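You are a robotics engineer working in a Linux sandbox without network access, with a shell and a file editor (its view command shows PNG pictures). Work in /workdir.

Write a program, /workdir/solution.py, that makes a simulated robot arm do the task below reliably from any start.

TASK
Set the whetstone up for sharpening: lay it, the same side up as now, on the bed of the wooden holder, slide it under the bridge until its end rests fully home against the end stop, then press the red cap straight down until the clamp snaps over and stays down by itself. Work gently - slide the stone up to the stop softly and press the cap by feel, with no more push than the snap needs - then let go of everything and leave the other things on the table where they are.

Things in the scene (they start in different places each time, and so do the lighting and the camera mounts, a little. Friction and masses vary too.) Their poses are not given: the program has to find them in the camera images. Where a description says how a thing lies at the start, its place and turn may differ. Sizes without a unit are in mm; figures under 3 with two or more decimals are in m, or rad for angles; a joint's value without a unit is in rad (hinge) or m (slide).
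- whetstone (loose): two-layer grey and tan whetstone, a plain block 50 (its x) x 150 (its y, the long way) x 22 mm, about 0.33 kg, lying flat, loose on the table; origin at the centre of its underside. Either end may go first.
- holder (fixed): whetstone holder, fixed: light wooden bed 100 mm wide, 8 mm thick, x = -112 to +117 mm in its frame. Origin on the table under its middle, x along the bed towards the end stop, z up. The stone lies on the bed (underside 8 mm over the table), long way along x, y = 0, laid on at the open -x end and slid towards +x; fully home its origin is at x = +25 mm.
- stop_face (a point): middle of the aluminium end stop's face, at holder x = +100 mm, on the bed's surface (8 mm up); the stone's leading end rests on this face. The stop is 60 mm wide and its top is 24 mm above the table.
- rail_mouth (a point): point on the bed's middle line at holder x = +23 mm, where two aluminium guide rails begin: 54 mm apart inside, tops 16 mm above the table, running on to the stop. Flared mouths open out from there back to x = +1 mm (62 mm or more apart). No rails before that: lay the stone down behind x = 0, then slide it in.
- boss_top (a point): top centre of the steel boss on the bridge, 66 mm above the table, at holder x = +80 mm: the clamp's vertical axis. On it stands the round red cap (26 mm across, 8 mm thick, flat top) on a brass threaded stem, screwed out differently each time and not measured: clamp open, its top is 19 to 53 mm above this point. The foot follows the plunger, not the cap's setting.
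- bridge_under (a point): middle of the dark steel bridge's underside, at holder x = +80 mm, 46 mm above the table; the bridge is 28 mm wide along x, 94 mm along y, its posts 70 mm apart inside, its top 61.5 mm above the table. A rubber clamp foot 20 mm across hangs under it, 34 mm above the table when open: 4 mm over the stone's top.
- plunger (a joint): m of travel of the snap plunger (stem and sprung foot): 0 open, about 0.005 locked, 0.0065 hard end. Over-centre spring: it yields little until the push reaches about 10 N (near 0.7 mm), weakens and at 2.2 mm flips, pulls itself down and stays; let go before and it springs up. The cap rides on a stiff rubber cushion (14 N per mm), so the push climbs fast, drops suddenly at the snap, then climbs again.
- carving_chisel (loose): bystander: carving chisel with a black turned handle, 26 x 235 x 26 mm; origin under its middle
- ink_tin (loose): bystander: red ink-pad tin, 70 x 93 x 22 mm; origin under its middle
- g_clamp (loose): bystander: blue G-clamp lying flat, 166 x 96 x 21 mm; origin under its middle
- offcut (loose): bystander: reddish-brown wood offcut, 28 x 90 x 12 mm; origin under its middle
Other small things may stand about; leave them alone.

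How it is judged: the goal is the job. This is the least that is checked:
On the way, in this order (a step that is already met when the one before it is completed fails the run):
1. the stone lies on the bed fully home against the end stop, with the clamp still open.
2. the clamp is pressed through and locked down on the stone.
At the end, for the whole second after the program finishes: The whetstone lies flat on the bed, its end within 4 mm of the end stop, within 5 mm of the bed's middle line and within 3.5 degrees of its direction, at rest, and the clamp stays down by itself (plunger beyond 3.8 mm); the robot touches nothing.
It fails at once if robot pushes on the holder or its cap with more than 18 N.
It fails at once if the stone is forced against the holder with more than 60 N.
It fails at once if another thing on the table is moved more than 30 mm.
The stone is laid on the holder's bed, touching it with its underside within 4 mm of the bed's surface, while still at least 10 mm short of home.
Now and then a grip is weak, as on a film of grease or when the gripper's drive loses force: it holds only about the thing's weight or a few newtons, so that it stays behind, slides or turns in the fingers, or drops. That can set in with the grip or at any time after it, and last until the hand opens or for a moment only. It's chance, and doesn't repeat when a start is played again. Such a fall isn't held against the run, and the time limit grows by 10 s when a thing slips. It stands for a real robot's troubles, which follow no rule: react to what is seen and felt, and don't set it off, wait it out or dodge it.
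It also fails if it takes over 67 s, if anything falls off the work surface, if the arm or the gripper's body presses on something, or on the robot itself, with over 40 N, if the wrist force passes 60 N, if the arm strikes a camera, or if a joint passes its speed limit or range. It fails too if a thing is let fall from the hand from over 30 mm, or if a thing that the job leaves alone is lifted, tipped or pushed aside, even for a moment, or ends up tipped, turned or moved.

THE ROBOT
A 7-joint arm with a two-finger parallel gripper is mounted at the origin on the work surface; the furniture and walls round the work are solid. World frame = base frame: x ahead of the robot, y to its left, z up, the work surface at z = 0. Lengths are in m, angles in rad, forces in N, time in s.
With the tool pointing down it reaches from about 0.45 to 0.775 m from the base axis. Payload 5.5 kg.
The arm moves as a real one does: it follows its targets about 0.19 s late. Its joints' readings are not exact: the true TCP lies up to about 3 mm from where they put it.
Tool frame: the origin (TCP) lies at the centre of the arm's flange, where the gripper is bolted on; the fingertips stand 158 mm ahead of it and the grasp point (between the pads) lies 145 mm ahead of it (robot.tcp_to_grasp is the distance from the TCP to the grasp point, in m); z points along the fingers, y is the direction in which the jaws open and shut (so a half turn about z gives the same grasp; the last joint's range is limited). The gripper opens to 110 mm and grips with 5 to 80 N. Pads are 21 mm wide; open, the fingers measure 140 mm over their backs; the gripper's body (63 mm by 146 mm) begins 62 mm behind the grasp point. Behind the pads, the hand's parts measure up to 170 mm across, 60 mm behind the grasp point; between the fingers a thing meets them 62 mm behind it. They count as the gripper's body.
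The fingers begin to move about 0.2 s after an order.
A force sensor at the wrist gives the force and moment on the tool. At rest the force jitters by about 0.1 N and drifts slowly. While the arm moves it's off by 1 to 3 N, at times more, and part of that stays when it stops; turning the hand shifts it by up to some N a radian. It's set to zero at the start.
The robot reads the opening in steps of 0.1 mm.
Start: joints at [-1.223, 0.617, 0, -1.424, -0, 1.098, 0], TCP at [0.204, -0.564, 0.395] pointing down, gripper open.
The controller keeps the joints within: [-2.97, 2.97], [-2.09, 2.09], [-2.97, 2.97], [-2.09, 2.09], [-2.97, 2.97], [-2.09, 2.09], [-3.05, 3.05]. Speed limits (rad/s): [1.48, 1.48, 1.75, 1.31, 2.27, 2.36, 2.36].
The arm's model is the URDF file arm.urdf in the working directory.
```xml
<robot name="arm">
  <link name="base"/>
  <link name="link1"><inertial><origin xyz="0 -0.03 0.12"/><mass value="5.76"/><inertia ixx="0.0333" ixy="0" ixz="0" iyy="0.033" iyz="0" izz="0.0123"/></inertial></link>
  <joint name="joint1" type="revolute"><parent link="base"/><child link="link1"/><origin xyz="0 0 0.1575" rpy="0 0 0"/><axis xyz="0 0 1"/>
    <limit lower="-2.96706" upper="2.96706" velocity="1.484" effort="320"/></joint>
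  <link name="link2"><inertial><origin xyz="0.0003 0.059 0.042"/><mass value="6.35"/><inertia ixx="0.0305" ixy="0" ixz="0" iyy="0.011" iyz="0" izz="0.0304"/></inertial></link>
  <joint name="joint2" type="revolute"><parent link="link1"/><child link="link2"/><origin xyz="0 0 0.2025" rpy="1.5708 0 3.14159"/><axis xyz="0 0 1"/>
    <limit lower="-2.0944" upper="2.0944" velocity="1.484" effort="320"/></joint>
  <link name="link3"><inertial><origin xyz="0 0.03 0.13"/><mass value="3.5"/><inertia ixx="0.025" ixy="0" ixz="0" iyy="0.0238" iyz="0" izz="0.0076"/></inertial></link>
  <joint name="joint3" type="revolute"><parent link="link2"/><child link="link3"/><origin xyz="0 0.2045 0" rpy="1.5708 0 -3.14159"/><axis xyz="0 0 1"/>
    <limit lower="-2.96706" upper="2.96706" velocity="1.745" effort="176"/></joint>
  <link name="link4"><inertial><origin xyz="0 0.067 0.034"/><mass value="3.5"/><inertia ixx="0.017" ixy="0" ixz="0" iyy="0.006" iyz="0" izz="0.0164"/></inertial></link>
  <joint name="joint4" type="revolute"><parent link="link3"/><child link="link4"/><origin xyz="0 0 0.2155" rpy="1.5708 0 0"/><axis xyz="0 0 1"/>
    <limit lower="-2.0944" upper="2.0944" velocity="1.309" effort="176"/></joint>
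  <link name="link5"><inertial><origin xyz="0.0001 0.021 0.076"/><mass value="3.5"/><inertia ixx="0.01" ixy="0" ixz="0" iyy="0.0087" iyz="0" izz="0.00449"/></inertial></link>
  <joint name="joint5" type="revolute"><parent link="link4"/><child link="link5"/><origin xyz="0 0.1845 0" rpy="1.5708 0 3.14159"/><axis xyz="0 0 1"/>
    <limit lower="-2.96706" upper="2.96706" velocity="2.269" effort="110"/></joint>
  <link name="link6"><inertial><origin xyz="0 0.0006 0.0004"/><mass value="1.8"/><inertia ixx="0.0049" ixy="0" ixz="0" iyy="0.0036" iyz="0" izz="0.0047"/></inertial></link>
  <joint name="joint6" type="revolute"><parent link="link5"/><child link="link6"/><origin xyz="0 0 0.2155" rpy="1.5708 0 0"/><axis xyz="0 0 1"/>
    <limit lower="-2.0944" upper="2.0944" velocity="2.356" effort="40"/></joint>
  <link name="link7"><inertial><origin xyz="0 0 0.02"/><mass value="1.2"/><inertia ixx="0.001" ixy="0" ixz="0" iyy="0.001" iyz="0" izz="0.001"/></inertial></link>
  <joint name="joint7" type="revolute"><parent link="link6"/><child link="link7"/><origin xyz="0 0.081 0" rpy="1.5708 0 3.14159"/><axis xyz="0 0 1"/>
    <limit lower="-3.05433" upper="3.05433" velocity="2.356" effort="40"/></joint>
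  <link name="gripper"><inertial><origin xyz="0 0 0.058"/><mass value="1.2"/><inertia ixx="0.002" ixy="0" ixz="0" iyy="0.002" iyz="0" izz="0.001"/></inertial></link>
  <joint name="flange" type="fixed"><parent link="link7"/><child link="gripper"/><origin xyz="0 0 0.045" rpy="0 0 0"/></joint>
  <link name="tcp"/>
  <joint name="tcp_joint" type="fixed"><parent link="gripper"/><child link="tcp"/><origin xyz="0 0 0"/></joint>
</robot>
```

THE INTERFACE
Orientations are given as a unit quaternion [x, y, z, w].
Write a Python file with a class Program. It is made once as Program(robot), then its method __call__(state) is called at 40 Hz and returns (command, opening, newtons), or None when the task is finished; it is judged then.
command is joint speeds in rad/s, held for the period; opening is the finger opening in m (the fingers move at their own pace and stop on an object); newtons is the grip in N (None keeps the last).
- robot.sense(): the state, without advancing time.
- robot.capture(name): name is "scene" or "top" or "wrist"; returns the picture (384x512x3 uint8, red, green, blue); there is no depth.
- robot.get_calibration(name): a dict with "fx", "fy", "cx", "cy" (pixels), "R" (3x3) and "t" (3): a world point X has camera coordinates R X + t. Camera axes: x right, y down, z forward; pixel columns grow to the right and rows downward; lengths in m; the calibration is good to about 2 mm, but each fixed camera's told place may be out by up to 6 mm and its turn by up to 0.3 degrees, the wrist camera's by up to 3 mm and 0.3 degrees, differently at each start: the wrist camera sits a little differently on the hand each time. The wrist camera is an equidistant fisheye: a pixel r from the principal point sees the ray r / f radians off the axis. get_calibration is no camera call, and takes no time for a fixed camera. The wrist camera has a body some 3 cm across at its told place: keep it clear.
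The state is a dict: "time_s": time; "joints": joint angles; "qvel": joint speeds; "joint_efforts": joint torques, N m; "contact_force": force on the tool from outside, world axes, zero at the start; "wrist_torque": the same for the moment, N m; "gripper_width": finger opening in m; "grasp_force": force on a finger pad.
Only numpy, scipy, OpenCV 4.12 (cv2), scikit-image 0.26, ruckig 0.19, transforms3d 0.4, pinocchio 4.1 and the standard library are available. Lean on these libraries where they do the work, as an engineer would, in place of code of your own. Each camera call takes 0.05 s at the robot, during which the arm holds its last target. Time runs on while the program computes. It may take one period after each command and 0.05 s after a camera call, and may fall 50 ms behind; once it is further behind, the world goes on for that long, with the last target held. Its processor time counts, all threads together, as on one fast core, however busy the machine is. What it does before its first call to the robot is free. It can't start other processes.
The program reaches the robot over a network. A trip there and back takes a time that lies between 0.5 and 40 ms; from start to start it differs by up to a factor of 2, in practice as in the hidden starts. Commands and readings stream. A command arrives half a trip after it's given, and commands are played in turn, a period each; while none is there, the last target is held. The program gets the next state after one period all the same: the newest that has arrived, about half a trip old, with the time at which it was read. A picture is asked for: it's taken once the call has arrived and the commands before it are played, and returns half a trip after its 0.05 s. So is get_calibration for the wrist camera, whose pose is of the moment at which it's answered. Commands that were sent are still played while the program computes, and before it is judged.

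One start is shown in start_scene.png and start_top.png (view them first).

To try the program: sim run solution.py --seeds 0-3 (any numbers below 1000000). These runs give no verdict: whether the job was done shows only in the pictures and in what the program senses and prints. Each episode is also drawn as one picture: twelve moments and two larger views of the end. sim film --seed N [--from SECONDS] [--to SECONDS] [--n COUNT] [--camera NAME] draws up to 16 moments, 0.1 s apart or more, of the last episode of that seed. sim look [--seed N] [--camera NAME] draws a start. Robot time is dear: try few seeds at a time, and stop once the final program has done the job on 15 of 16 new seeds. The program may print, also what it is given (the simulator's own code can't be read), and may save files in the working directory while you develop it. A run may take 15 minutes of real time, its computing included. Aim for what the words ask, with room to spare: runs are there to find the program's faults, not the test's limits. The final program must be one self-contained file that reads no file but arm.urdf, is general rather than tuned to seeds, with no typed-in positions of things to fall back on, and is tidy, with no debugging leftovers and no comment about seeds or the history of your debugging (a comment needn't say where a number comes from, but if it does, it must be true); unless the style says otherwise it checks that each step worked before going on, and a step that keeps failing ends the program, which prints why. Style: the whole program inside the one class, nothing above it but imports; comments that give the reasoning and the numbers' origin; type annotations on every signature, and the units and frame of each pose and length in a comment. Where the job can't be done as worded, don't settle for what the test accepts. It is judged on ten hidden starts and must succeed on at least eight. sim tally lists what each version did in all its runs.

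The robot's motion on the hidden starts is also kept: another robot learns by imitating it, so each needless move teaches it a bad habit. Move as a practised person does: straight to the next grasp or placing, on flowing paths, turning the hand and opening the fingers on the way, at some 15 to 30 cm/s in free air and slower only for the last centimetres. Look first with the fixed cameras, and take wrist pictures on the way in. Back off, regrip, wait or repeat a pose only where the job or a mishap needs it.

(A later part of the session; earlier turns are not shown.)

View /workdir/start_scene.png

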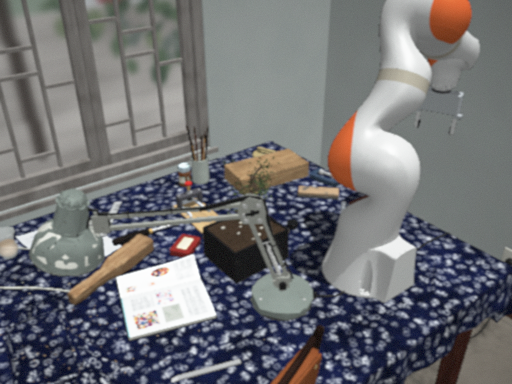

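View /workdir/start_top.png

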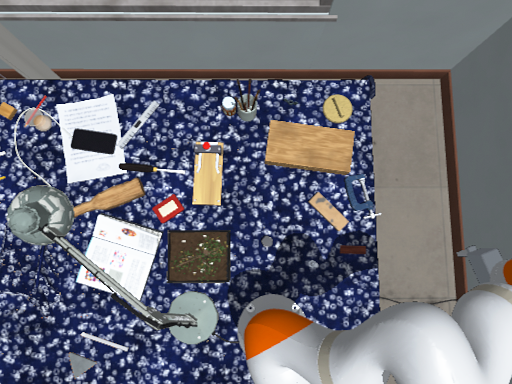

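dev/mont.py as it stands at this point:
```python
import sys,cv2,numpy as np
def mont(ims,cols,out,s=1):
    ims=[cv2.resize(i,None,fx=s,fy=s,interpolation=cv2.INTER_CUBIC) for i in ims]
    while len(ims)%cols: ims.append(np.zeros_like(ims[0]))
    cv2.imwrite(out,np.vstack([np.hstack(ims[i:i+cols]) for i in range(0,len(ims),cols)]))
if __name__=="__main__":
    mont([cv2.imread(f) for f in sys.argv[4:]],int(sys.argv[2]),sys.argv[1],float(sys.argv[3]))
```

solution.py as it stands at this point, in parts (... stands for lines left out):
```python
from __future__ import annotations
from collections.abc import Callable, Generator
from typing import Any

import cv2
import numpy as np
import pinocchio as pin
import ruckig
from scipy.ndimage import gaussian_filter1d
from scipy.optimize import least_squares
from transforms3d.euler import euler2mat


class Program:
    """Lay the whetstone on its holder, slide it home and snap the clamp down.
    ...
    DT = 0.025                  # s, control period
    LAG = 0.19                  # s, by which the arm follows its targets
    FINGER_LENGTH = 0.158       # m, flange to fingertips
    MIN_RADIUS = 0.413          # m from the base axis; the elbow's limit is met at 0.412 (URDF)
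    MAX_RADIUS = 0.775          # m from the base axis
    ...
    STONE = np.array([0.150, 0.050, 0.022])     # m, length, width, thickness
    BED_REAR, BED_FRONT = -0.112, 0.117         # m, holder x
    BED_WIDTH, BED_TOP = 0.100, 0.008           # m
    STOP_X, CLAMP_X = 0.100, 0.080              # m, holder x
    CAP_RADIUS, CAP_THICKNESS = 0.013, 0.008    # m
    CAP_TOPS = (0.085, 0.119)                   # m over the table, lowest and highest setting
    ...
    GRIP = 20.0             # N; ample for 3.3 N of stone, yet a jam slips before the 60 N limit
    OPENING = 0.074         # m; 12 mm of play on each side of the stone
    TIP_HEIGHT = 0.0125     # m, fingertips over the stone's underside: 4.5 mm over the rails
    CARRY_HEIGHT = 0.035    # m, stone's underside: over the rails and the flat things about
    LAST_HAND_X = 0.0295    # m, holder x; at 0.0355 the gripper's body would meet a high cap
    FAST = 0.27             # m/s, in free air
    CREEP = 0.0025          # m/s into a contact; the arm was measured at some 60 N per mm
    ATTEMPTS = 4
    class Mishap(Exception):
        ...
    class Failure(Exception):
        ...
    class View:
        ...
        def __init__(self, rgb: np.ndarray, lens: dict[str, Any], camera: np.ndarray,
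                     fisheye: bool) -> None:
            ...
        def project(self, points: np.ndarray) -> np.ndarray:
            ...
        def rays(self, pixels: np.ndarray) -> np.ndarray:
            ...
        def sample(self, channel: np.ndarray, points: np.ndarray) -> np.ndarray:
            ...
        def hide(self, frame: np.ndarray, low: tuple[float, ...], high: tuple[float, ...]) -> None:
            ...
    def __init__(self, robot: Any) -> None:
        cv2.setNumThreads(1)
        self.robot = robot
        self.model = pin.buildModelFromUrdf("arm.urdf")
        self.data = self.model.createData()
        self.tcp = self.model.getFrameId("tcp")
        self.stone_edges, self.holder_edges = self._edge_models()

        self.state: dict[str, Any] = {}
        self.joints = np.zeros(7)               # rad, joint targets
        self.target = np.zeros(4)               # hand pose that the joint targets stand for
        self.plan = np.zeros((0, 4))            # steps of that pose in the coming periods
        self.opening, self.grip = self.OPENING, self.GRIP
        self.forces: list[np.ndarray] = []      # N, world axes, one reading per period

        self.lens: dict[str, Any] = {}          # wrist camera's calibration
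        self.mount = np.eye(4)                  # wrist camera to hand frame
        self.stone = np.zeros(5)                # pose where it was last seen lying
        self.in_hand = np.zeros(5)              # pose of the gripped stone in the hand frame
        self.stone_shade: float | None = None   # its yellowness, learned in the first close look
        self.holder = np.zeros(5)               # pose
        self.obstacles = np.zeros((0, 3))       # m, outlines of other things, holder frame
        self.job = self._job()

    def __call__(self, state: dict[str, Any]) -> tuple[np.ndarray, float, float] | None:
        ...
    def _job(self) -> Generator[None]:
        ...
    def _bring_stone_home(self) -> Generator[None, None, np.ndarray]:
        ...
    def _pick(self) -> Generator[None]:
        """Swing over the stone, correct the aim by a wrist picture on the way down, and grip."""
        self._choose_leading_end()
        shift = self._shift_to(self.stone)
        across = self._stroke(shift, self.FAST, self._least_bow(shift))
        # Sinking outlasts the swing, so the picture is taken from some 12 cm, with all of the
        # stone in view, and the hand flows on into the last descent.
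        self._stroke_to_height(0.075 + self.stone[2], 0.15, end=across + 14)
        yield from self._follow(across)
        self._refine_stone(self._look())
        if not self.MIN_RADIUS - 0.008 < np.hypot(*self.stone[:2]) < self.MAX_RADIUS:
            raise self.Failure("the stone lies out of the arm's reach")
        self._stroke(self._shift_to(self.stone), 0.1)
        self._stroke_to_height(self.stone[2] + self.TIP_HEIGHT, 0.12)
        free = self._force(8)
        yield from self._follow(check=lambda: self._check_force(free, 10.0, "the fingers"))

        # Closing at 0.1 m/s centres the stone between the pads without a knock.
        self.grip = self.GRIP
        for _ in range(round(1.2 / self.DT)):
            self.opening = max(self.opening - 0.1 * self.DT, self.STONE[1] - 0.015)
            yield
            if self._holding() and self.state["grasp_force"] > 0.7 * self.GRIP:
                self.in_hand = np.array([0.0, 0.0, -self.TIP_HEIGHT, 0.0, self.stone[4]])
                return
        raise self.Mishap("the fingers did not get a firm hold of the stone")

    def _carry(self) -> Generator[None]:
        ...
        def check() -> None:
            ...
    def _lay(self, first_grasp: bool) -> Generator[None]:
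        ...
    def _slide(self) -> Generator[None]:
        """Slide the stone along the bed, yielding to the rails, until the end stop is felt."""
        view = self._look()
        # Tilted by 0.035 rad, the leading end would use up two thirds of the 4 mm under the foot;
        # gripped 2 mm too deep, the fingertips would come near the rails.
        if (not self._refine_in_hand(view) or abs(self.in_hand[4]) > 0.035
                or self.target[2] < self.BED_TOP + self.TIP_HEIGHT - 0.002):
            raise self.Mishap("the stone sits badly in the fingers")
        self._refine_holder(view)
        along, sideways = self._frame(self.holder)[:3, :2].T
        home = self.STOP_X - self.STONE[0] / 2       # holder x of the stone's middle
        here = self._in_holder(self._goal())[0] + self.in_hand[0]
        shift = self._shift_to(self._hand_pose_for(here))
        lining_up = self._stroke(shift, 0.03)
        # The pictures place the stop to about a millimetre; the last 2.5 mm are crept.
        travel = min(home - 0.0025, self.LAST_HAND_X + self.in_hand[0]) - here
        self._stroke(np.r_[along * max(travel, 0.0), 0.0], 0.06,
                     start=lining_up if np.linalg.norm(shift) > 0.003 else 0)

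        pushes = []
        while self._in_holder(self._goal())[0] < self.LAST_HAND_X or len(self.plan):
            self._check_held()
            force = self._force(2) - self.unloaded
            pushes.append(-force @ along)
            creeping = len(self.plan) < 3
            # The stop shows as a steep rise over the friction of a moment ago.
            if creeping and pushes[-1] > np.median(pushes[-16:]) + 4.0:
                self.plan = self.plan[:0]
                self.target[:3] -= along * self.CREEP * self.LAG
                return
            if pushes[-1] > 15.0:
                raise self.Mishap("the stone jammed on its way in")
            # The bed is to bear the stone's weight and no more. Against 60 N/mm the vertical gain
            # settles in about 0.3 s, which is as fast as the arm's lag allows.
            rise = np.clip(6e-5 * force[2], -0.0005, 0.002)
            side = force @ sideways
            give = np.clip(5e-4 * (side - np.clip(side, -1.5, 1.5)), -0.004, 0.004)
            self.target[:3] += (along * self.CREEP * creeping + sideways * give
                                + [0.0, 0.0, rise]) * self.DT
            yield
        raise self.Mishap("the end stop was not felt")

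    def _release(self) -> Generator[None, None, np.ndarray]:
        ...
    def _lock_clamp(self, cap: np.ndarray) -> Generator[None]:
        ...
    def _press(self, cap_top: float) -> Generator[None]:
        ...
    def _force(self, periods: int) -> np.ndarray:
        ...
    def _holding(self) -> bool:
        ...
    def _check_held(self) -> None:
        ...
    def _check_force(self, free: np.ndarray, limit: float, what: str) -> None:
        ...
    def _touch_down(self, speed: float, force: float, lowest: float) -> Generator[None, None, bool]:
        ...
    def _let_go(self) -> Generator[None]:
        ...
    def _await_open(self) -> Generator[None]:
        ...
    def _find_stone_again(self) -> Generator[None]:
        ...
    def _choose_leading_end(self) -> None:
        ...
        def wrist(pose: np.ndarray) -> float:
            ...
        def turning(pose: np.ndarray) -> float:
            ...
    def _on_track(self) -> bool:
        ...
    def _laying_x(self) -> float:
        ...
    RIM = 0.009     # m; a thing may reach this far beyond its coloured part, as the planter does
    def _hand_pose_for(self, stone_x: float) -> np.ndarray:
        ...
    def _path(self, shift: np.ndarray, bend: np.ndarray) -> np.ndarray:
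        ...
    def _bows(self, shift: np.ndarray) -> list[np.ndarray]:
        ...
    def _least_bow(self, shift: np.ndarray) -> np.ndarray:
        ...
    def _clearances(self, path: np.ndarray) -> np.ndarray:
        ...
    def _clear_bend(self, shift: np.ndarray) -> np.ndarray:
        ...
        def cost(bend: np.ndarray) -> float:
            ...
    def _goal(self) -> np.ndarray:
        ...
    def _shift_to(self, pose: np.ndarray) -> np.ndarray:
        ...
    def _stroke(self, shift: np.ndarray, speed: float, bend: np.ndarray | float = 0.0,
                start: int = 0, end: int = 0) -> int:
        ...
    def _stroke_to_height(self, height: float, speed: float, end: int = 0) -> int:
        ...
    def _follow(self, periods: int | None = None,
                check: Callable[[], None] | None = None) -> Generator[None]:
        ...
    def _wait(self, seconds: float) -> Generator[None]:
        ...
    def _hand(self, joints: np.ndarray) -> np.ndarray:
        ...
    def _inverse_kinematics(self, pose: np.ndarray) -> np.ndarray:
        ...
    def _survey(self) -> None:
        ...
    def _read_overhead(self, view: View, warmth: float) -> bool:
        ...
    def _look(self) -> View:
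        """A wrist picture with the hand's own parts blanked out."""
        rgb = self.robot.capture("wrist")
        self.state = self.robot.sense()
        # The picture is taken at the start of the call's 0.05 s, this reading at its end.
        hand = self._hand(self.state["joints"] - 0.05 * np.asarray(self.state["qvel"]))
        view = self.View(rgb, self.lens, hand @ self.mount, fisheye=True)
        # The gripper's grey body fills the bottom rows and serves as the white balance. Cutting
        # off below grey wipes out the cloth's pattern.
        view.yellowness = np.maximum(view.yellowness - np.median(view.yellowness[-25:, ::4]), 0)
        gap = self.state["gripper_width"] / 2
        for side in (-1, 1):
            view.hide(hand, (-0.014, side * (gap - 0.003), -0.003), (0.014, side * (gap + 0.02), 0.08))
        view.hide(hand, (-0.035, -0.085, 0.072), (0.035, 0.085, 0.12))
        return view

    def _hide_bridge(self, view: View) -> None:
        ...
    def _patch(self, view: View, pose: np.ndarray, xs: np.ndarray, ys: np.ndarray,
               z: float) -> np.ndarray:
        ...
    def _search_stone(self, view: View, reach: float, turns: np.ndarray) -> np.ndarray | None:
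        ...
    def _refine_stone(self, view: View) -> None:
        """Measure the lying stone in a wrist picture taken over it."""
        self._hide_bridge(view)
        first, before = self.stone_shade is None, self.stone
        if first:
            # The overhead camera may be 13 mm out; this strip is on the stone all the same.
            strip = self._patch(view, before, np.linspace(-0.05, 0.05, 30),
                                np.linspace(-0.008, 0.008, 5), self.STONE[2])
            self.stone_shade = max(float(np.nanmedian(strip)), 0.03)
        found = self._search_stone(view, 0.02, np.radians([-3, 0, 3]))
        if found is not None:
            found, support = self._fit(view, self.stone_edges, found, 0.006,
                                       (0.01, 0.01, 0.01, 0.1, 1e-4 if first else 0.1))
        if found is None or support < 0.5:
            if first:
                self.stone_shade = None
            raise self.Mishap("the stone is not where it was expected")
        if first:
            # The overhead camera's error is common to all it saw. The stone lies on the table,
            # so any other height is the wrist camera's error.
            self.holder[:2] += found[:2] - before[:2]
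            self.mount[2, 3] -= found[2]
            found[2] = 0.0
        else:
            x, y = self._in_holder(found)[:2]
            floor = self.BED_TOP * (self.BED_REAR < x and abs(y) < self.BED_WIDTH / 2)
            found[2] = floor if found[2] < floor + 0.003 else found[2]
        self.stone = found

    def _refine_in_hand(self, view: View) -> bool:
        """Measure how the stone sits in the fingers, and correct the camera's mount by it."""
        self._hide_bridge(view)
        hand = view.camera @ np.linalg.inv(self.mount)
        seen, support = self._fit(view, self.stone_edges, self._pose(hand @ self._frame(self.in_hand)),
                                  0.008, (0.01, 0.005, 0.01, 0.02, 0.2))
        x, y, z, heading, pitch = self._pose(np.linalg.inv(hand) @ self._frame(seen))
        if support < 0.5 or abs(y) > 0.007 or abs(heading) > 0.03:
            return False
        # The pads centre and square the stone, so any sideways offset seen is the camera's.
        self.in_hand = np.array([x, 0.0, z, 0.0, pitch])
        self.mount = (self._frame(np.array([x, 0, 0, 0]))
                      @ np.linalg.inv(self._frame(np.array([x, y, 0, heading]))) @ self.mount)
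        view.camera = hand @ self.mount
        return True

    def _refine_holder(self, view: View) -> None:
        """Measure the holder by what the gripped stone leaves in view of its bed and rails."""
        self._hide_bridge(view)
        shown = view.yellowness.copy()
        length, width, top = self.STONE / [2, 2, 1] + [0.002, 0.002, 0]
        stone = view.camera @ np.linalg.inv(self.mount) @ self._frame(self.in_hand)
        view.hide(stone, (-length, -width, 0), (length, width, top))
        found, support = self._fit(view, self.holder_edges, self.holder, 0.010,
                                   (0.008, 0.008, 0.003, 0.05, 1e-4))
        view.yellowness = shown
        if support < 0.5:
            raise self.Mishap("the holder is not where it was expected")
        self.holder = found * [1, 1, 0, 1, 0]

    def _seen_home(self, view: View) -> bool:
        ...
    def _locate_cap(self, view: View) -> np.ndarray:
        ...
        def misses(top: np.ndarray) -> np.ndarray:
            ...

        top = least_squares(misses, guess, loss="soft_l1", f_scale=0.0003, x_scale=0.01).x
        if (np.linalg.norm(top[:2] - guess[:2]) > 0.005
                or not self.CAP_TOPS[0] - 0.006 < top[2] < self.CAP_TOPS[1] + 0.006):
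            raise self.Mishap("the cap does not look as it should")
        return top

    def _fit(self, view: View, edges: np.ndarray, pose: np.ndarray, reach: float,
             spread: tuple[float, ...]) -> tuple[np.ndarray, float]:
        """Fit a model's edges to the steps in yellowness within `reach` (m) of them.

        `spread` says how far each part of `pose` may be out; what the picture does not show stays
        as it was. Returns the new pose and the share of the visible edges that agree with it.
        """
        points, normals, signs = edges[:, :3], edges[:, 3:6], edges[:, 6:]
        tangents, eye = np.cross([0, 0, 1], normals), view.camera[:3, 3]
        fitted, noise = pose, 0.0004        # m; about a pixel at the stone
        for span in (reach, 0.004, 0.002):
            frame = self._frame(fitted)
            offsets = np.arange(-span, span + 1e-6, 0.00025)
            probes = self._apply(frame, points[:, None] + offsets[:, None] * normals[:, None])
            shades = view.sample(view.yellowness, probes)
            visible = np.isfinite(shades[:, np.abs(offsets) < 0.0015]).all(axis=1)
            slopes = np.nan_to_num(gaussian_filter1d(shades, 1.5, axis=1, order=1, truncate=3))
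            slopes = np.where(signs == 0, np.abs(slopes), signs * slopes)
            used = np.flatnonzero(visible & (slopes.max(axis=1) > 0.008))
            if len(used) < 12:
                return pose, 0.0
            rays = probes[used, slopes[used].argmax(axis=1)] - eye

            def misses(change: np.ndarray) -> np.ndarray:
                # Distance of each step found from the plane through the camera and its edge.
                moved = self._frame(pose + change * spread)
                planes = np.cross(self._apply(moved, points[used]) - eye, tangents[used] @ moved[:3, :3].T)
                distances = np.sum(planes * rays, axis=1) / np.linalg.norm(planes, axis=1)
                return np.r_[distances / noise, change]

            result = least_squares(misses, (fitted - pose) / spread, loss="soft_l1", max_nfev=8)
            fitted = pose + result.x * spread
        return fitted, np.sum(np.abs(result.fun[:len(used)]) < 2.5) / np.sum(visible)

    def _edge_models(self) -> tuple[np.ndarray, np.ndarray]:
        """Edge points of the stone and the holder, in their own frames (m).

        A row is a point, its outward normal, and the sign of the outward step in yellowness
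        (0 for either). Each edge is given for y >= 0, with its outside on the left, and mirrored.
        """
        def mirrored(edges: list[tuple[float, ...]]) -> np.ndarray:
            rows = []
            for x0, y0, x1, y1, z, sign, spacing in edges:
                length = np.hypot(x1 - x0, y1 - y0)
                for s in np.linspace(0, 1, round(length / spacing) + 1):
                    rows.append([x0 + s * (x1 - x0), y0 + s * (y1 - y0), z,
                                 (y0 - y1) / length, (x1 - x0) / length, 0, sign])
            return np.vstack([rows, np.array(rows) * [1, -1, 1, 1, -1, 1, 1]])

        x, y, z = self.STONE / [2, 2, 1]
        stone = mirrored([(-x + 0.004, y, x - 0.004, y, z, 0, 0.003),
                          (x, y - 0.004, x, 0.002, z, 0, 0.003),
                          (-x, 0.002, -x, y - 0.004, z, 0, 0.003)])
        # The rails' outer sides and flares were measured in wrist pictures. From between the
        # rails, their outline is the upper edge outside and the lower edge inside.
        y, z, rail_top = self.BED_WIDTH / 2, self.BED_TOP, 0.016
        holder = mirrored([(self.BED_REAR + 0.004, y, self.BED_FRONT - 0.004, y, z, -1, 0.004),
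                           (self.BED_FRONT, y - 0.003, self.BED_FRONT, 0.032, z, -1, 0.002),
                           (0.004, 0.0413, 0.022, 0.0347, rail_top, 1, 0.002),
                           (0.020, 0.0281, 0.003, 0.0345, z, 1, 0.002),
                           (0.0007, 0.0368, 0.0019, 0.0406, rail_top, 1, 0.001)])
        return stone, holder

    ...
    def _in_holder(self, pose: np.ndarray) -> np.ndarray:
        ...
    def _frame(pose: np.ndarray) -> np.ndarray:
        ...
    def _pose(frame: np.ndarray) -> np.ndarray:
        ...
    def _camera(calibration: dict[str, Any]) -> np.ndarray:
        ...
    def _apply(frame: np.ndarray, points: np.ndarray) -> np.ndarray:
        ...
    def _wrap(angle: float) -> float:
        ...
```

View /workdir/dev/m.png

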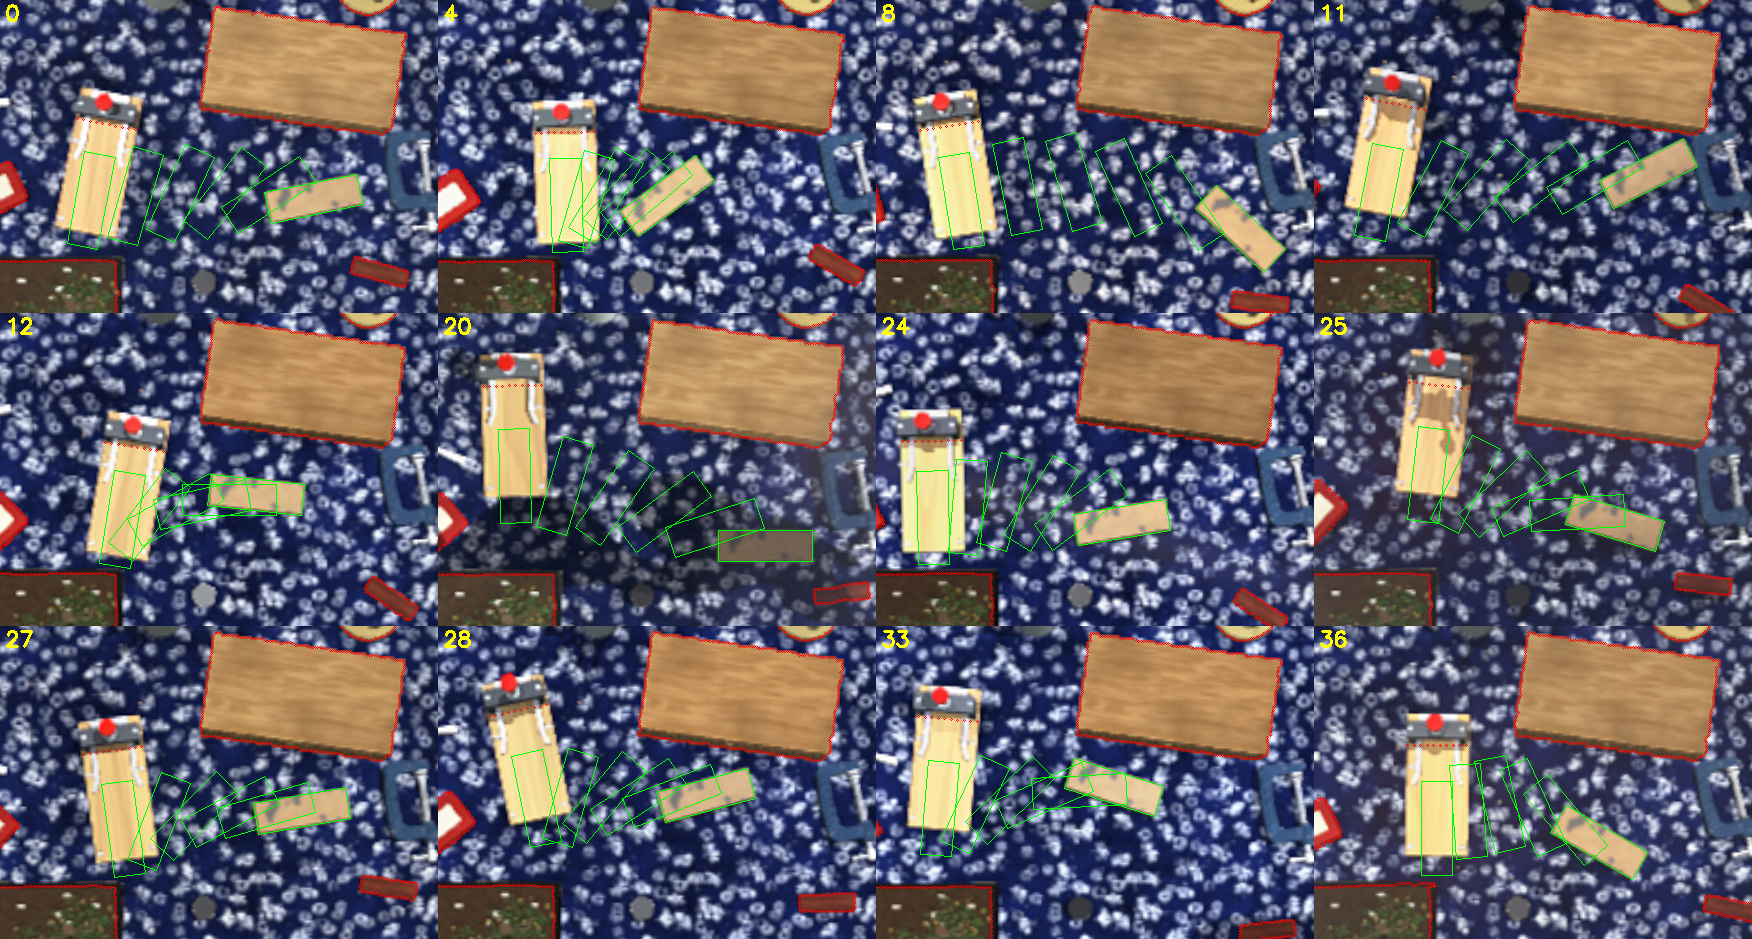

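```bash
cd /workdir; cat > dev/t_w.py <<'E'
import sys;sys.path.insert(0,'.')
import pickle,numpy as np,cv2,time
from solution import Program as P
np.set_printoptions(precision=2,suppress=True,linewidth=200)
L,Q=pickle.load(open('dev/p1.pkl','rb'));W=[p for p in Q if p['n']=='wrist']
class R:
    def get_calibration(s,n): return W[0]['c'] if n=='wrist' else Q[0]['c']
    def capture(s,n): return s.p['im'] if n=='wrist' else Q[0]['im']
    def sense(s): return s.p['st']
r=R();p=P(r);p.joints=L[0]['joints'];p._survey();p.target=np.array([.204,-.564,.237,-1.223]);p._choose_leading_end()
of=p._fit
def fit(*a):
    o=of(*a);print('    support %.2f'%o[1],o[0]*1e3);return o
p._fit=fit
def look(k,dt=.05):
    st=dict(W[k]['st']);st['joints']=st['joints']+(.05-dt)*st['qvel'];r.p=dict(W[k],st=st);return p._look()
s0,h0,m0=p.stone.copy(),p.holder.copy(),p.mount.copy()
print(s0*1e3,h0*1e3)
for k in(1,3,4,2):
  for dt in(0,.05) if k!=2 else(.05,):
    p.stone,p.holder,p.mount,p.stone_shade=s0.copy(),h0.copy(),m0.copy(),None
    t=time.process_time();print(k,dt);p._refine_stone(look(k,dt));print('    ',p.stone_shade,time.process_time()-t)
p.in_hand=np.array([0,0,-.0125,0,0])
for k in(6,7,10): print(k,p._refine_in_hand(look(k)),p.in_hand*1e3,p.mount[:3,3]*1e3)
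h1=p.holder.copy()
for k,dt in((9,0),(9,.05),(10,.05),(11,.05),(12,.05),(13,.05),(14,.05),(15,.05),(16,.05),(19,.05)):
    p.holder=h1+[.005,.004,0,.01,0];t=time.process_time();v=look(k,dt);print(k,dt,p._refine_in_hand(v),p.in_hand*1e3,p.mount[:3,3]*1e3);p._refine_holder(v);print('    ',time.process_time()-t)
for k in(16,17,18,19,20,21,22):
    v=look(k);print(k,p._in_holder(L[W[k]['k']]['pose'])*1e3,p._seen_home(v),p._in_holder(np.r_[p._locate_cap(v),0])*1e3)
for k in(21,22):
    p.stone=L[W[k]['k']]['pose']+[.02,.01,0,.3];t=time.process_time();v=look(k);p._hide_bridge(v);p.stone=p._search_stone(v,.11,np.radians(np.arange(-90,90,4)));print(p._in_holder(p.stone)*1e3,time.process_time()-t);p._refine_stone(look(k));print(p._in_holder(p.stone)*1e3,p._on_track())
E
python dev/t_w.py
```

```text
[ 481.8   -34.88    0.   4981.56    0.  ] [539.1  177.44   0.   225.96   0.  ]
1 0
    support 0.98 [ 492.56  -29.78   -3.86 4968.55   -0.  ]
     0.14185696840286255 0.035870180000000085
1 0.05
    support 0.98 [ 488.17  -38.5    -1.5  4969.22   -0.  ]
     0.14161616563796997 0.031439430000000046
3 0
    support 0.94 [ 486.54  -40.95   -4.7  4969.23   -0.  ]
     0.15391209721565247 0.021029878999999863
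3 0.05
    support 0.94 [ 486.44  -40.82   -2.22 4969.12   -0.  ]
     0.15606746077537537 0.031150871999999996
4 0
    support 0.99 [ 486.67  -41.07   -7.05 4968.77    0.  ]
     0.15449631214141846 0.032885380999999825
4 0.05
    support 0.99 [ 486.39  -40.78   -1.49 4968.96    0.  ]
     0.1556461751461029 0.03096530399999997
2 0.05
    support 0.94 [ 486.45  -40.75   -2.46 4970.35   -0.  ]
     0.1563645899295807 0.03140496299999995
    support 1.00 [  487.02   -40.61     2.64 -1312.73     6.56]
6 True [ 1.25  0.   -9.86  0.    6.53] [ 79.54   8.67 141.69]
    support 1.00 [  486.4    -40.71    34.17 -1308.02     9.38]
7 True [ 1.18  0.   -9.97  0.    9.37] [ 79.55   8.64 141.69]
    support 1.00 [468.41 155.36  41.26 226.8    1.13]
10 True [ 1.92  0.   -8.67  0.    0.99] [ 79.56   8.43 141.69]
    support 0.96 [ 474.32  137.46   37.42  118.6  -138.47]
9 0 False [ 1.92  0.   -8.67  0.    0.99] [ 79.56   8.43 141.69]
    support 1.00 [542.54 177.95   3.3  260.18  -0.  ]
     0.04941287500000002
    support 0.96 [ 474.7   132.98   37.42   85.54 -137.57]
9 0.05 False [ 1.92  0.   -8.67  0.    0.99] [ 79.56   8.43 141.69]
    support 1.00 [544.25 171.19   3.26 227.08  -0.  ]
     0.053711961000000086
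    support 1.00 [468.43 155.21  41.19 226.44   0.85]
10 0.05 True [ 1.91  0.   -8.74  0.    0.72] [ 79.57   8.4  141.69]
    support 1.00 [544.46 170.23   3.22 222.34  -0.  ]
     0.05232163200000017
    support 0.96 [469.56 155.55  10.34 231.19 -45.52]
11 0.05 True [  3.09   0.   -10.06   0.   -46.  ] [ 79.62   8.01 141.69]
    support 1.00 [544.61 169.89   3.33 215.8   -0.  ]
     0.052668170999999875
    support 0.98 [481.85 158.32  10.45 228.66 -57.51]
12 0.05 True [  3.38   0.   -10.5    0.   -57.67] [ 79.65   7.86 141.69]
    support 1.00 [544.44 169.79   3.48 213.1   -0.  ]
     0.05103925500000006
    support 0.88 [ 497.25  161.72    8.82  233.96 -121.69]
13 0.05 True [   5.31    0.    -12.08    0.   -122.28] [ 79.71   7.37 141.69]
    support 1.00 [544.17 169.69   3.51 204.24  -0.  ]
     0.05762308999999988
    support 0.63 [ 535.34  170.23    7.09  222.8  -597.79]
14 0.05 True [  28.16    0.    -13.77    0.   -598.07] [ 79.7    7.59 141.69]
    support 0.97 [543.9  170.08   3.5  206.7    0.  ]
     0.054655919
    support 0.61 [ 555.35  177.99   19.46  136.21 -531.26]
15 0.05 False [  28.16    0.    -13.77    0.   -598.07] [ 79.7    7.59 141.69]
    support 0.98 [543.82 170.46   3.43 211.51  -0.  ]
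     0.05888846300000017
    support 0.00 [ 582.82  181.22    7.1   225.27 -597.89]
16 0.05 False [  28.16    0.    -13.77    0.   -598.07] [ 79.7    7.59 141.69]
    support 0.00 [548.75 175.57   0.   235.96   0.  ]
Traceback (most recent call last):
  File "/workdir/dev/t_w.py", line 27, in <module>
    p.holder=h1+[.005,.004,0,.01,0];t=time.process_time();v=look(k,dt);print(k,dt,p._refine_in_hand(v),p.in_hand*1e3,p.mount[:3,3]*1e3);p._refine_holder(v);print('    ',time.process_time()-t)
                                                                                                                                        ~~~~~~~~~~~~~~~~^^^
  File "/workdir/solution.py", line 720, in _refine_holder
    raise self.Mishap("the holder is not where it was expected")
solution.Program.Mishap: the holder is not where it was expected
```

```bash
cd /workdir; sed -n '1,/^s0,h0/p' dev/t_w.py > dev/t_w2.py; cat >> dev/t_w2.py <<'E'
from mont import mont
ims=[]
def draw(v,E,pose):
    i=cv2.cvtColor(np.clip(np.nan_to_num(v.yellowness,nan=.05)*600,0,255).astype('u1'),8);i[np.isnan(v.yellowness)]=(90,0,0);i=cv2.resize(i,None,fx=3,fy=3,interpolation=0)
    for q in v.project(p._apply(p._frame(pose),E[:,:3])): cv2.circle(i,tuple((q*3+1).round().astype(int).tolist()),2,(0,0,255),-1)
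    ims.append(i[:1050,450:1200])
p._refine_stone(look(2))
def fit(v,E,*a):
    o=of(v,E,*a);draw(v,E,o[0]);return o
p._fit=fit
for k in(9,11,13):
    p.in_hand=np.array([0,0,-.0125,0,0]);p._refine_in_hand(look(k));print(p.in_hand)
mont(ims,3,'dev/m.png',.85)
E
python dev/t_w2.py
```

View /workdir/dev/m.png

```text
    support 0.94 [ 486.45  -40.75   -2.46 4970.35   -0.  ]
[ 0.01  0.   -0.01  0.   -0.14]
[ 0.    0.   -0.01  0.   -0.05]
[ 0.    0.   -0.01  0.   -0.1 ]
```

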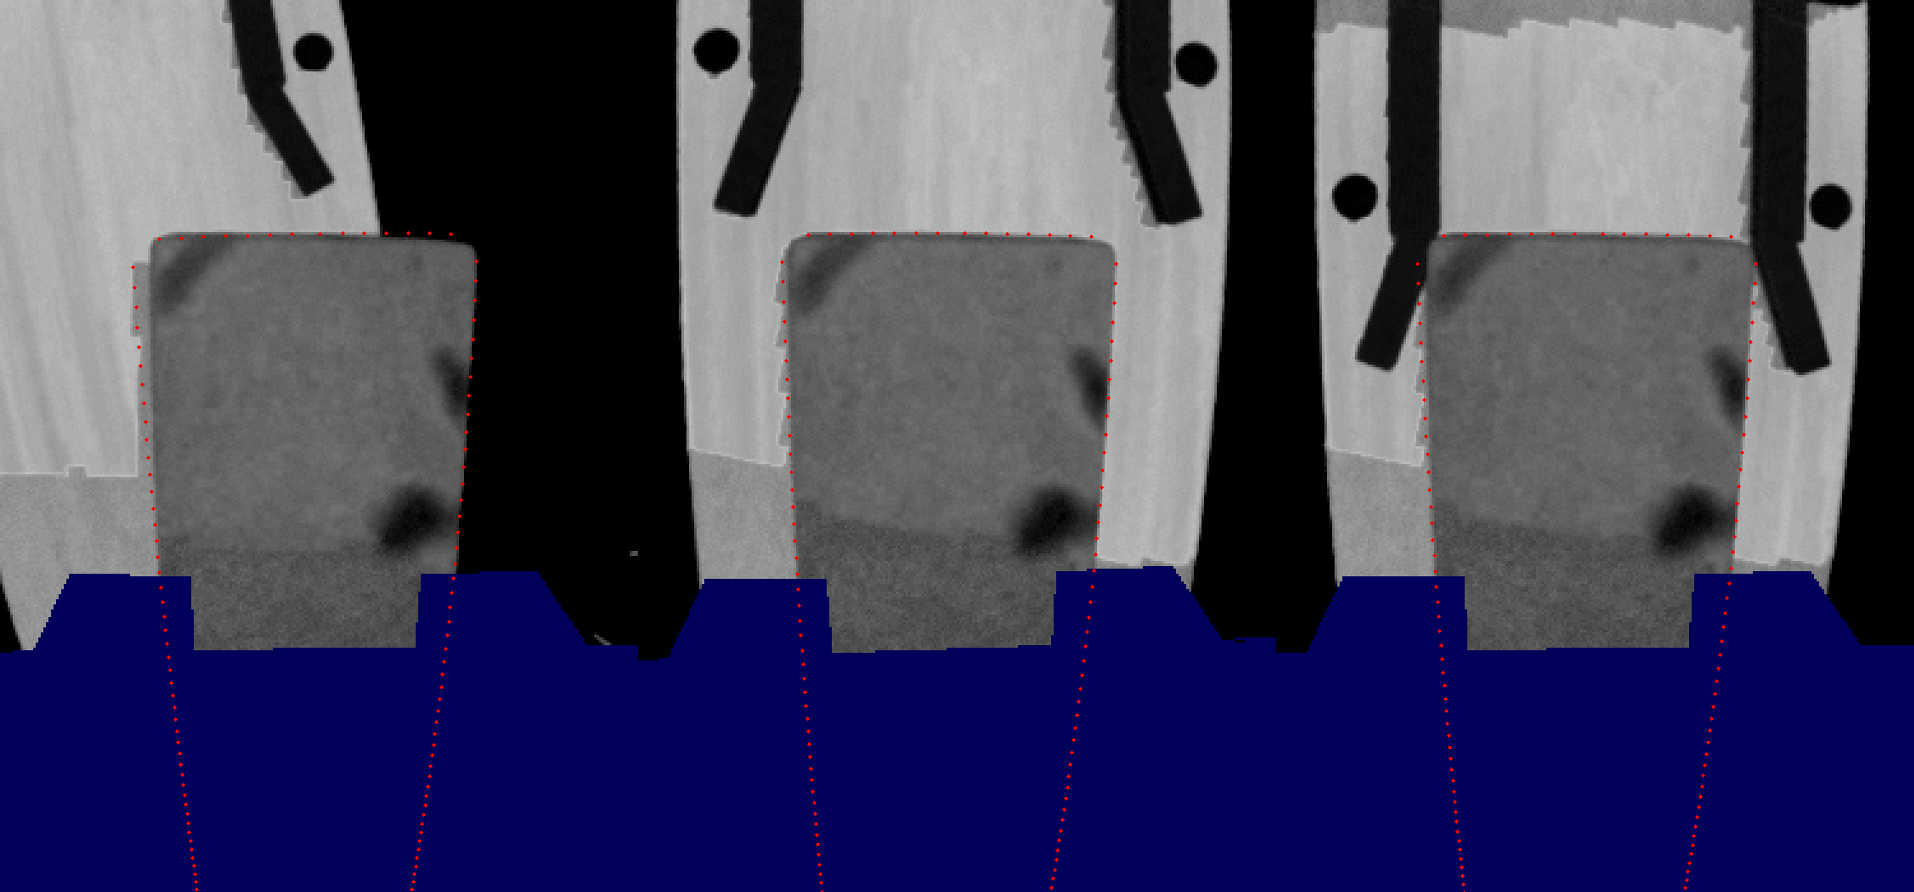

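```bash
cd /workdir; cat > dev/ed1.py <<'E'
s=open('solution.py').read()
def rep(a,b):
    global s
    assert s.count(a)==1,(s.count(a),a);s=s.replace(a,b)
rep('''from scipy.ndimage''','''from scipy.interpolate import CubicHermiteSpline
from scipy.ndimage''')
rep('''        rgb = self.robot.capture("wrist")
        self.state = self.robot.sense()
        # The picture is taken at the start of the call's 0.05 s, this reading at its end.
        hand = self._hand(self.state["joints"] - 0.05 * np.asarray(self.state["qvel"]))
''','''        before = self.state
        rgb = self.robot.capture("wrist")
        self.state = self.robot.sense()
        # The picture is taken at the start of the call's 0.05 s, the new reading at its end.
        motion = CubicHermiteSpline(*([reading[key] for reading in (before, self.state)]
                                      for key in ("time_s", "joints", "qvel")))
        hand = self._hand(motion(self.state["time_s"] - 0.05))
''')
rep('''        view.hide(hand, (-0.035, -0.085, 0.072), (0.035, 0.085, 0.12))
''','''        for y in np.arange(-0.09, 0.08, 0.03):      # in slices, as the fisheye bends the body's edge
            view.hide(hand, (-0.033, y, 0.074), (0.033, y + 0.03, 0.12))
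''')
rep('''            found, support = self._fit(view, self.stone_edges, found, 0.006,
                                       (0.01, 0.01, 0.01, 0.1, 1e-4 if first else 0.1))
''','''            found, support = self._fit_stone(view, found, (0.01, 0.01, 0.01, 0.1, 1e-4 if first else 0.1))
''')
rep('''            # The overhead camera's error is common to all it saw. The stone lies on the table,
            # so any other height is the wrist camera's error.
            self.holder[:2] += found[:2] - before[:2]
            self.mount[2, 3] -= found[2]
''','''            # The overhead camera's error is common to all it saw.
            self.holder[:2] += found[:2] - before[:2]
''')
a=s.index('    def _refine_in_hand');b=s.index('    def _refine_holder')
s=s[:a]+'''    def _calibrate_mount(self, view: View) -> None:
        """Correct the wrist camera's place by the stone, just gripped and still on the table.

        The pads have centred and squared it and its height is known, so whatever else is seen
        is the camera's error. That leaves the camera good enough to aim between the rails.
        """
        seen = self._stone_in_hand(view, (0.01, 0.005, 0.005, 0.02, 1e-4))
        if seen is None:
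            raise self.Mishap("the stone is not seen between the fingers")
        self.in_hand[0] = seen[0]
        self.mount = self._frame(self.in_hand) @ np.linalg.inv(self._frame(seen)) @ self.mount
        self.calibrated = True

    def _refine_in_hand(self, view: View) -> bool:
        """See whether the stone has slid, sagged or tilted in the fingers; False if not made out."""
        seen = self._stone_in_hand(view, (0.005, 1e-4, 0.003, 1e-4, 0.05))
        if seen is not None:
            self.in_hand = seen * [1, 0, 1, 0, 1]
        return seen is not None

    def _stone_in_hand(self, view: View, spread: tuple[float, ...]) -> np.ndarray | None:
        """The gripped stone's pose in the hand frame, as the picture has it."""
        self._hide_bridge(view)
        hand = view.camera @ np.linalg.inv(self.mount)
        seen, support = self._fit_stone(view, self._pose(hand @ self._frame(self.in_hand)), spread)
        return self._pose(np.linalg.inv(hand) @ self._frame(seen)) if support > 0.5 else None

    def _fit_stone(self, view: View, pose: np.ndarray,
                   spread: tuple[float, ...]) -> tuple[np.ndarray, float]:
        # Cloth, rails and bed, lit or shaded, all count as equally unlike the stone.
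        unlike = np.minimum(np.abs(view.yellowness - self.stone_shade), 0.55 * self.stone_shade)
        return self._fit(view, unlike, self.stone_edges, pose, spread, 0.007)

'''+s[b:]
rep('''self._fit(view, self.holder_edges, self.holder, 0.010,
                                   (0.008, 0.008, 0.003, 0.05, 1e-4))''','''self._fit(view, view.yellowness, self.holder_edges, self.holder,
                                   (0.008, 0.008, 0.003, 0.05, 1e-4), 0.010)''')
rep('''    def _fit(self, view: View, edges: np.ndarray, pose: np.ndarray, reach: float,
             spread: tuple[float, ...]) -> tuple[np.ndarray, float]:
        """Fit a model's edges to the steps in yellowness within `reach` (m) of them.

        `spread` says how far each part of `pose` may be out; what the picture does not show stays
        as it was. Returns the new pose and the share of the visible edges that agree with it.
''','''    def _fit(self, view: View, channel: np.ndarray, edges: np.ndarray, pose: np.ndarray,
             spread: tuple[float, ...], reach: float) -> tuple[np.ndarray, float]:
        """Fit a model's edges to the steps in a picture's channel within `reach` (m) of them.

        `spread` says how far `pose` may be out, along and about its own axes; what the picture
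        does not show stays as it was. Returns the new pose and the share of the visible edges
        that agree with it.
''')
a=s.index('        fitted, noise = pose');b=s.index('    def _edge_models')
s=s[:a]+'''        start, change = self._frame(pose), np.zeros(5)      # change is in units of the spread
        noise = 0.0004                                      # m; about a pixel at the stone
        for span in (reach, 0.004, 0.002):
            offsets = np.arange(-span, span + 1e-6, 0.0002)
            probes = self._apply(start @ self._frame(change * spread),
                                 points[:, None] + offsets[:, None] * normals[:, None])
            shades = view.sample(channel, probes)
            visible = np.isfinite(shades[:, np.abs(offsets) < 0.0015]).all(axis=1)
            slopes = signs * np.nan_to_num(gaussian_filter1d(shades, 2, axis=1, order=1, truncate=3))
            slopes *= 1 - 0.3 * (offsets / span) ** 2       # of two like steps, take the nearer
            used = np.flatnonzero(visible & (slopes.max(axis=1) > 0.02 * self.stone_shade))
            if len(used) < 12:
                return pose, 0.0
            rays = probes[used, slopes[used].argmax(axis=1)] - eye

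            def misses(trial: np.ndarray) -> np.ndarray:
                # Distance of each step found from the plane through the camera and its edge.
                moved = start @ self._frame(trial * spread)
                planes = np.cross(self._apply(moved, points[used]) - eye, tangents[used] @ moved[:3, :3].T)
                distances = np.sum(planes * rays, axis=1) / np.linalg.norm(planes, axis=1)
                return np.r_[distances / noise, trial]

            result = least_squares(misses, change, loss="soft_l1", max_nfev=10, xtol=1e-2, ftol=1e-3)
            change = result.x
        support = np.sum(np.abs(result.fun[:len(used)]) < 2.5) / np.sum(visible)
        return self._pose(start @ self._frame(change * spread)), support

'''+s[b:]
rep('''and the sign of the outward step in yellowness
        (0 for either). Each edge is given for y >= 0, with its outside on the left, and mirrored.''','''and the sign of the outward step in the channel
        fitted. Each edge is given for y >= 0, with its outside on the left, and mirrored.''')
s=s.replace('z, 0, 0.003)','z, 1, 0.003)')
rep('''        self.stone = np.zeros(5)   ''','''        self.calibrated = False                 # whether the mount has been corrected yet
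        self.stone = np.zeros(5)   ''')
rep('''0.0, self.stone[4]])
''','''0.0, self.stone[4]])
                if not self.calibrated:
                    self._calibrate_mount(self._look())
''')
rep('''        # Tilted by 0.035 rad, the leading end would use up two thirds of the 4 mm under the foot;''','''        # Tilted by 0.053 rad, the leading end would use up the 4 mm under the clamp's foot;''')
rep('abs(self.in_hand[4]) > 0.035','abs(self.in_hand[4]) > 0.05')
open('solution.py','w').write(s)
s=open('dev/t_w.py').read()
a=s.index('def look');b=s.index('s0,h0')
s=s[:a]+'''def look(k,dt=0):
    r.p=W[k];j=W[k]['k'];p.state=L[min(j,len(L)-1)];return p._look()
'''+s[b:]
s=s.replace("for dt in(0,.05) if k!=2 else(.05,):","for dt in(0,):").replace("(9,0),","").replace("for k in(6,7,10)","p._calibrate_mount(look(6))\nfor k in(6,7,10)").replace("(19,.05))","(19,.05))")
open('dev/t_w.py','w').write(s)
E
python dev/ed1.py; python dev/t_w.py
```

```text
[ 481.8   -34.88    0.   4981.56    0.  ] [539.1  177.44   0.   225.96   0.  ]
1 0
    support 0.97 [  488.17   -39.12    -2.09 -1319.52    -0.  ]
     0.14216066896915436 0.016743995999999983
3 0
    support 0.92 [  486.46   -40.35    -1.2  -1315.79     0.01]
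     0.15103480219841003 0.015537177000000124
4 0
    support 0.90 [  486.43   -40.71    -2.45 -1314.1     -0.  ]
     0.14200881123542786 0.014934304999999926
2 0
    support 0.92 [  486.39   -40.32    -1.44 -1314.91     0.01]
     0.15197014808654785 0.014214034000000098
    support 0.92 [  487.12   -40.58    -0.32 -1313.73    -0.04]
    support 0.92 [  486.37   -40.74     0.16 -1308.19     2.07]
6 True [  1.21   0.   -12.37   0.     2.11] [ 79.54   8.7  139.56]
    support 0.92 [  486.39   -40.82    31.05 -1308.24    -0.49]
7 True [  1.29  -0.   -12.71  -0.    -0.49] [ 79.54   8.7  139.56]
    support 1.00 [468.15 155.46  39.59 225.13  11.1 ]
10 True [  1.7    0.   -10.33   0.    10.92] [ 79.54   8.7  139.56]
    support 0.94 [470.51 133.31  38.63  51.72   6.56]
9 0.05 True [  1.63   0.   -11.3    0.     6.41] [ 79.54   8.7  139.56]
    support 1.00 [544.28 171.02   1.2  227.85  -0.  ]
     0.024467288999999948
    support 1.00 [468.21 155.48  39.51 225.13   9.82]
10 0.05 True [  1.76   0.   -10.41   0.     9.64] [ 79.54   8.7  139.56]
    support 1.00 [544.36 170.55   1.04 226.43  -0.  ]
     0.02614223399999993
    support 1.00 [468.41 155.55   9.75 225.35   1.62]
11 0.05 True [  1.96   0.   -10.64   0.     1.15] [ 79.54   8.7  139.56]
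    support 1.00 [544.53 170.54   1.19 225.67  -0.  ]
     0.022989925000000078
    support 0.98 [480.28 158.27  10.32 225.29   5.48]
12 0.05 True [  1.85   0.   -10.55   0.     5.25] [ 79.54   8.7  139.56]
    support 1.00 [544.29 170.44   1.26 226.61  -0.  ]
     0.024529204000000027
    support 1.00 [494.02 161.25  10.09 225.16   1.99]
13 0.05 True [  1.96   0.   -10.8    0.     1.62] [ 79.54   8.7  139.56]
    support 1.00 [544.14 170.39   1.35 226.43  -0.  ]
     0.024331514
    support 1.00 [509.24 164.45  10.76 225.17  25.63]
14 0.05 True [  1.44   0.   -10.12   0.    25.33] [ 79.54   8.7  139.56]
    support 0.98 [543.95 170.39   1.4  226.71  -0.  ]
     0.025846706999999913
    support 0.89 [534.8  170.21  10.62 225.17  38.78]
15 0.05 True [  1.44  -0.   -10.24  -0.    38.42] [ 79.54   8.7  139.56]
    support 1.00 [543.94 170.24   1.32 231.1   -0.  ]
     0.023485444999999938
    support 0.00 [556.7  175.22  10.62 225.11  38.76]
16 0.05 False [  1.44  -0.   -10.24  -0.    38.42] [ 79.54   8.7  139.56]
    support 0.00 [548.69 176.     0.   235.96   0.  ]
Traceback (most recent call last):
  File "/workdir/dev/t_w.py", line 28, in <module>
    p.holder=h1+[.005,.004,0,.01,0];t=time.process_time();v=look(k,dt);print(k,dt,p._refine_in_hand(v),p.in_hand*1e3,p.mount[:3,3]*1e3);p._refine_holder(v);print('    ',time.process_time()-t)
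                                                                                                                                        ~~~~~~~~~~~~~~~~^^^
  File "/workdir/solution.py", line 742, in _refine_holder
    raise self.Mishap("the holder is not where it was expected")
solution.Program.Mishap: the holder is not where it was expected
```

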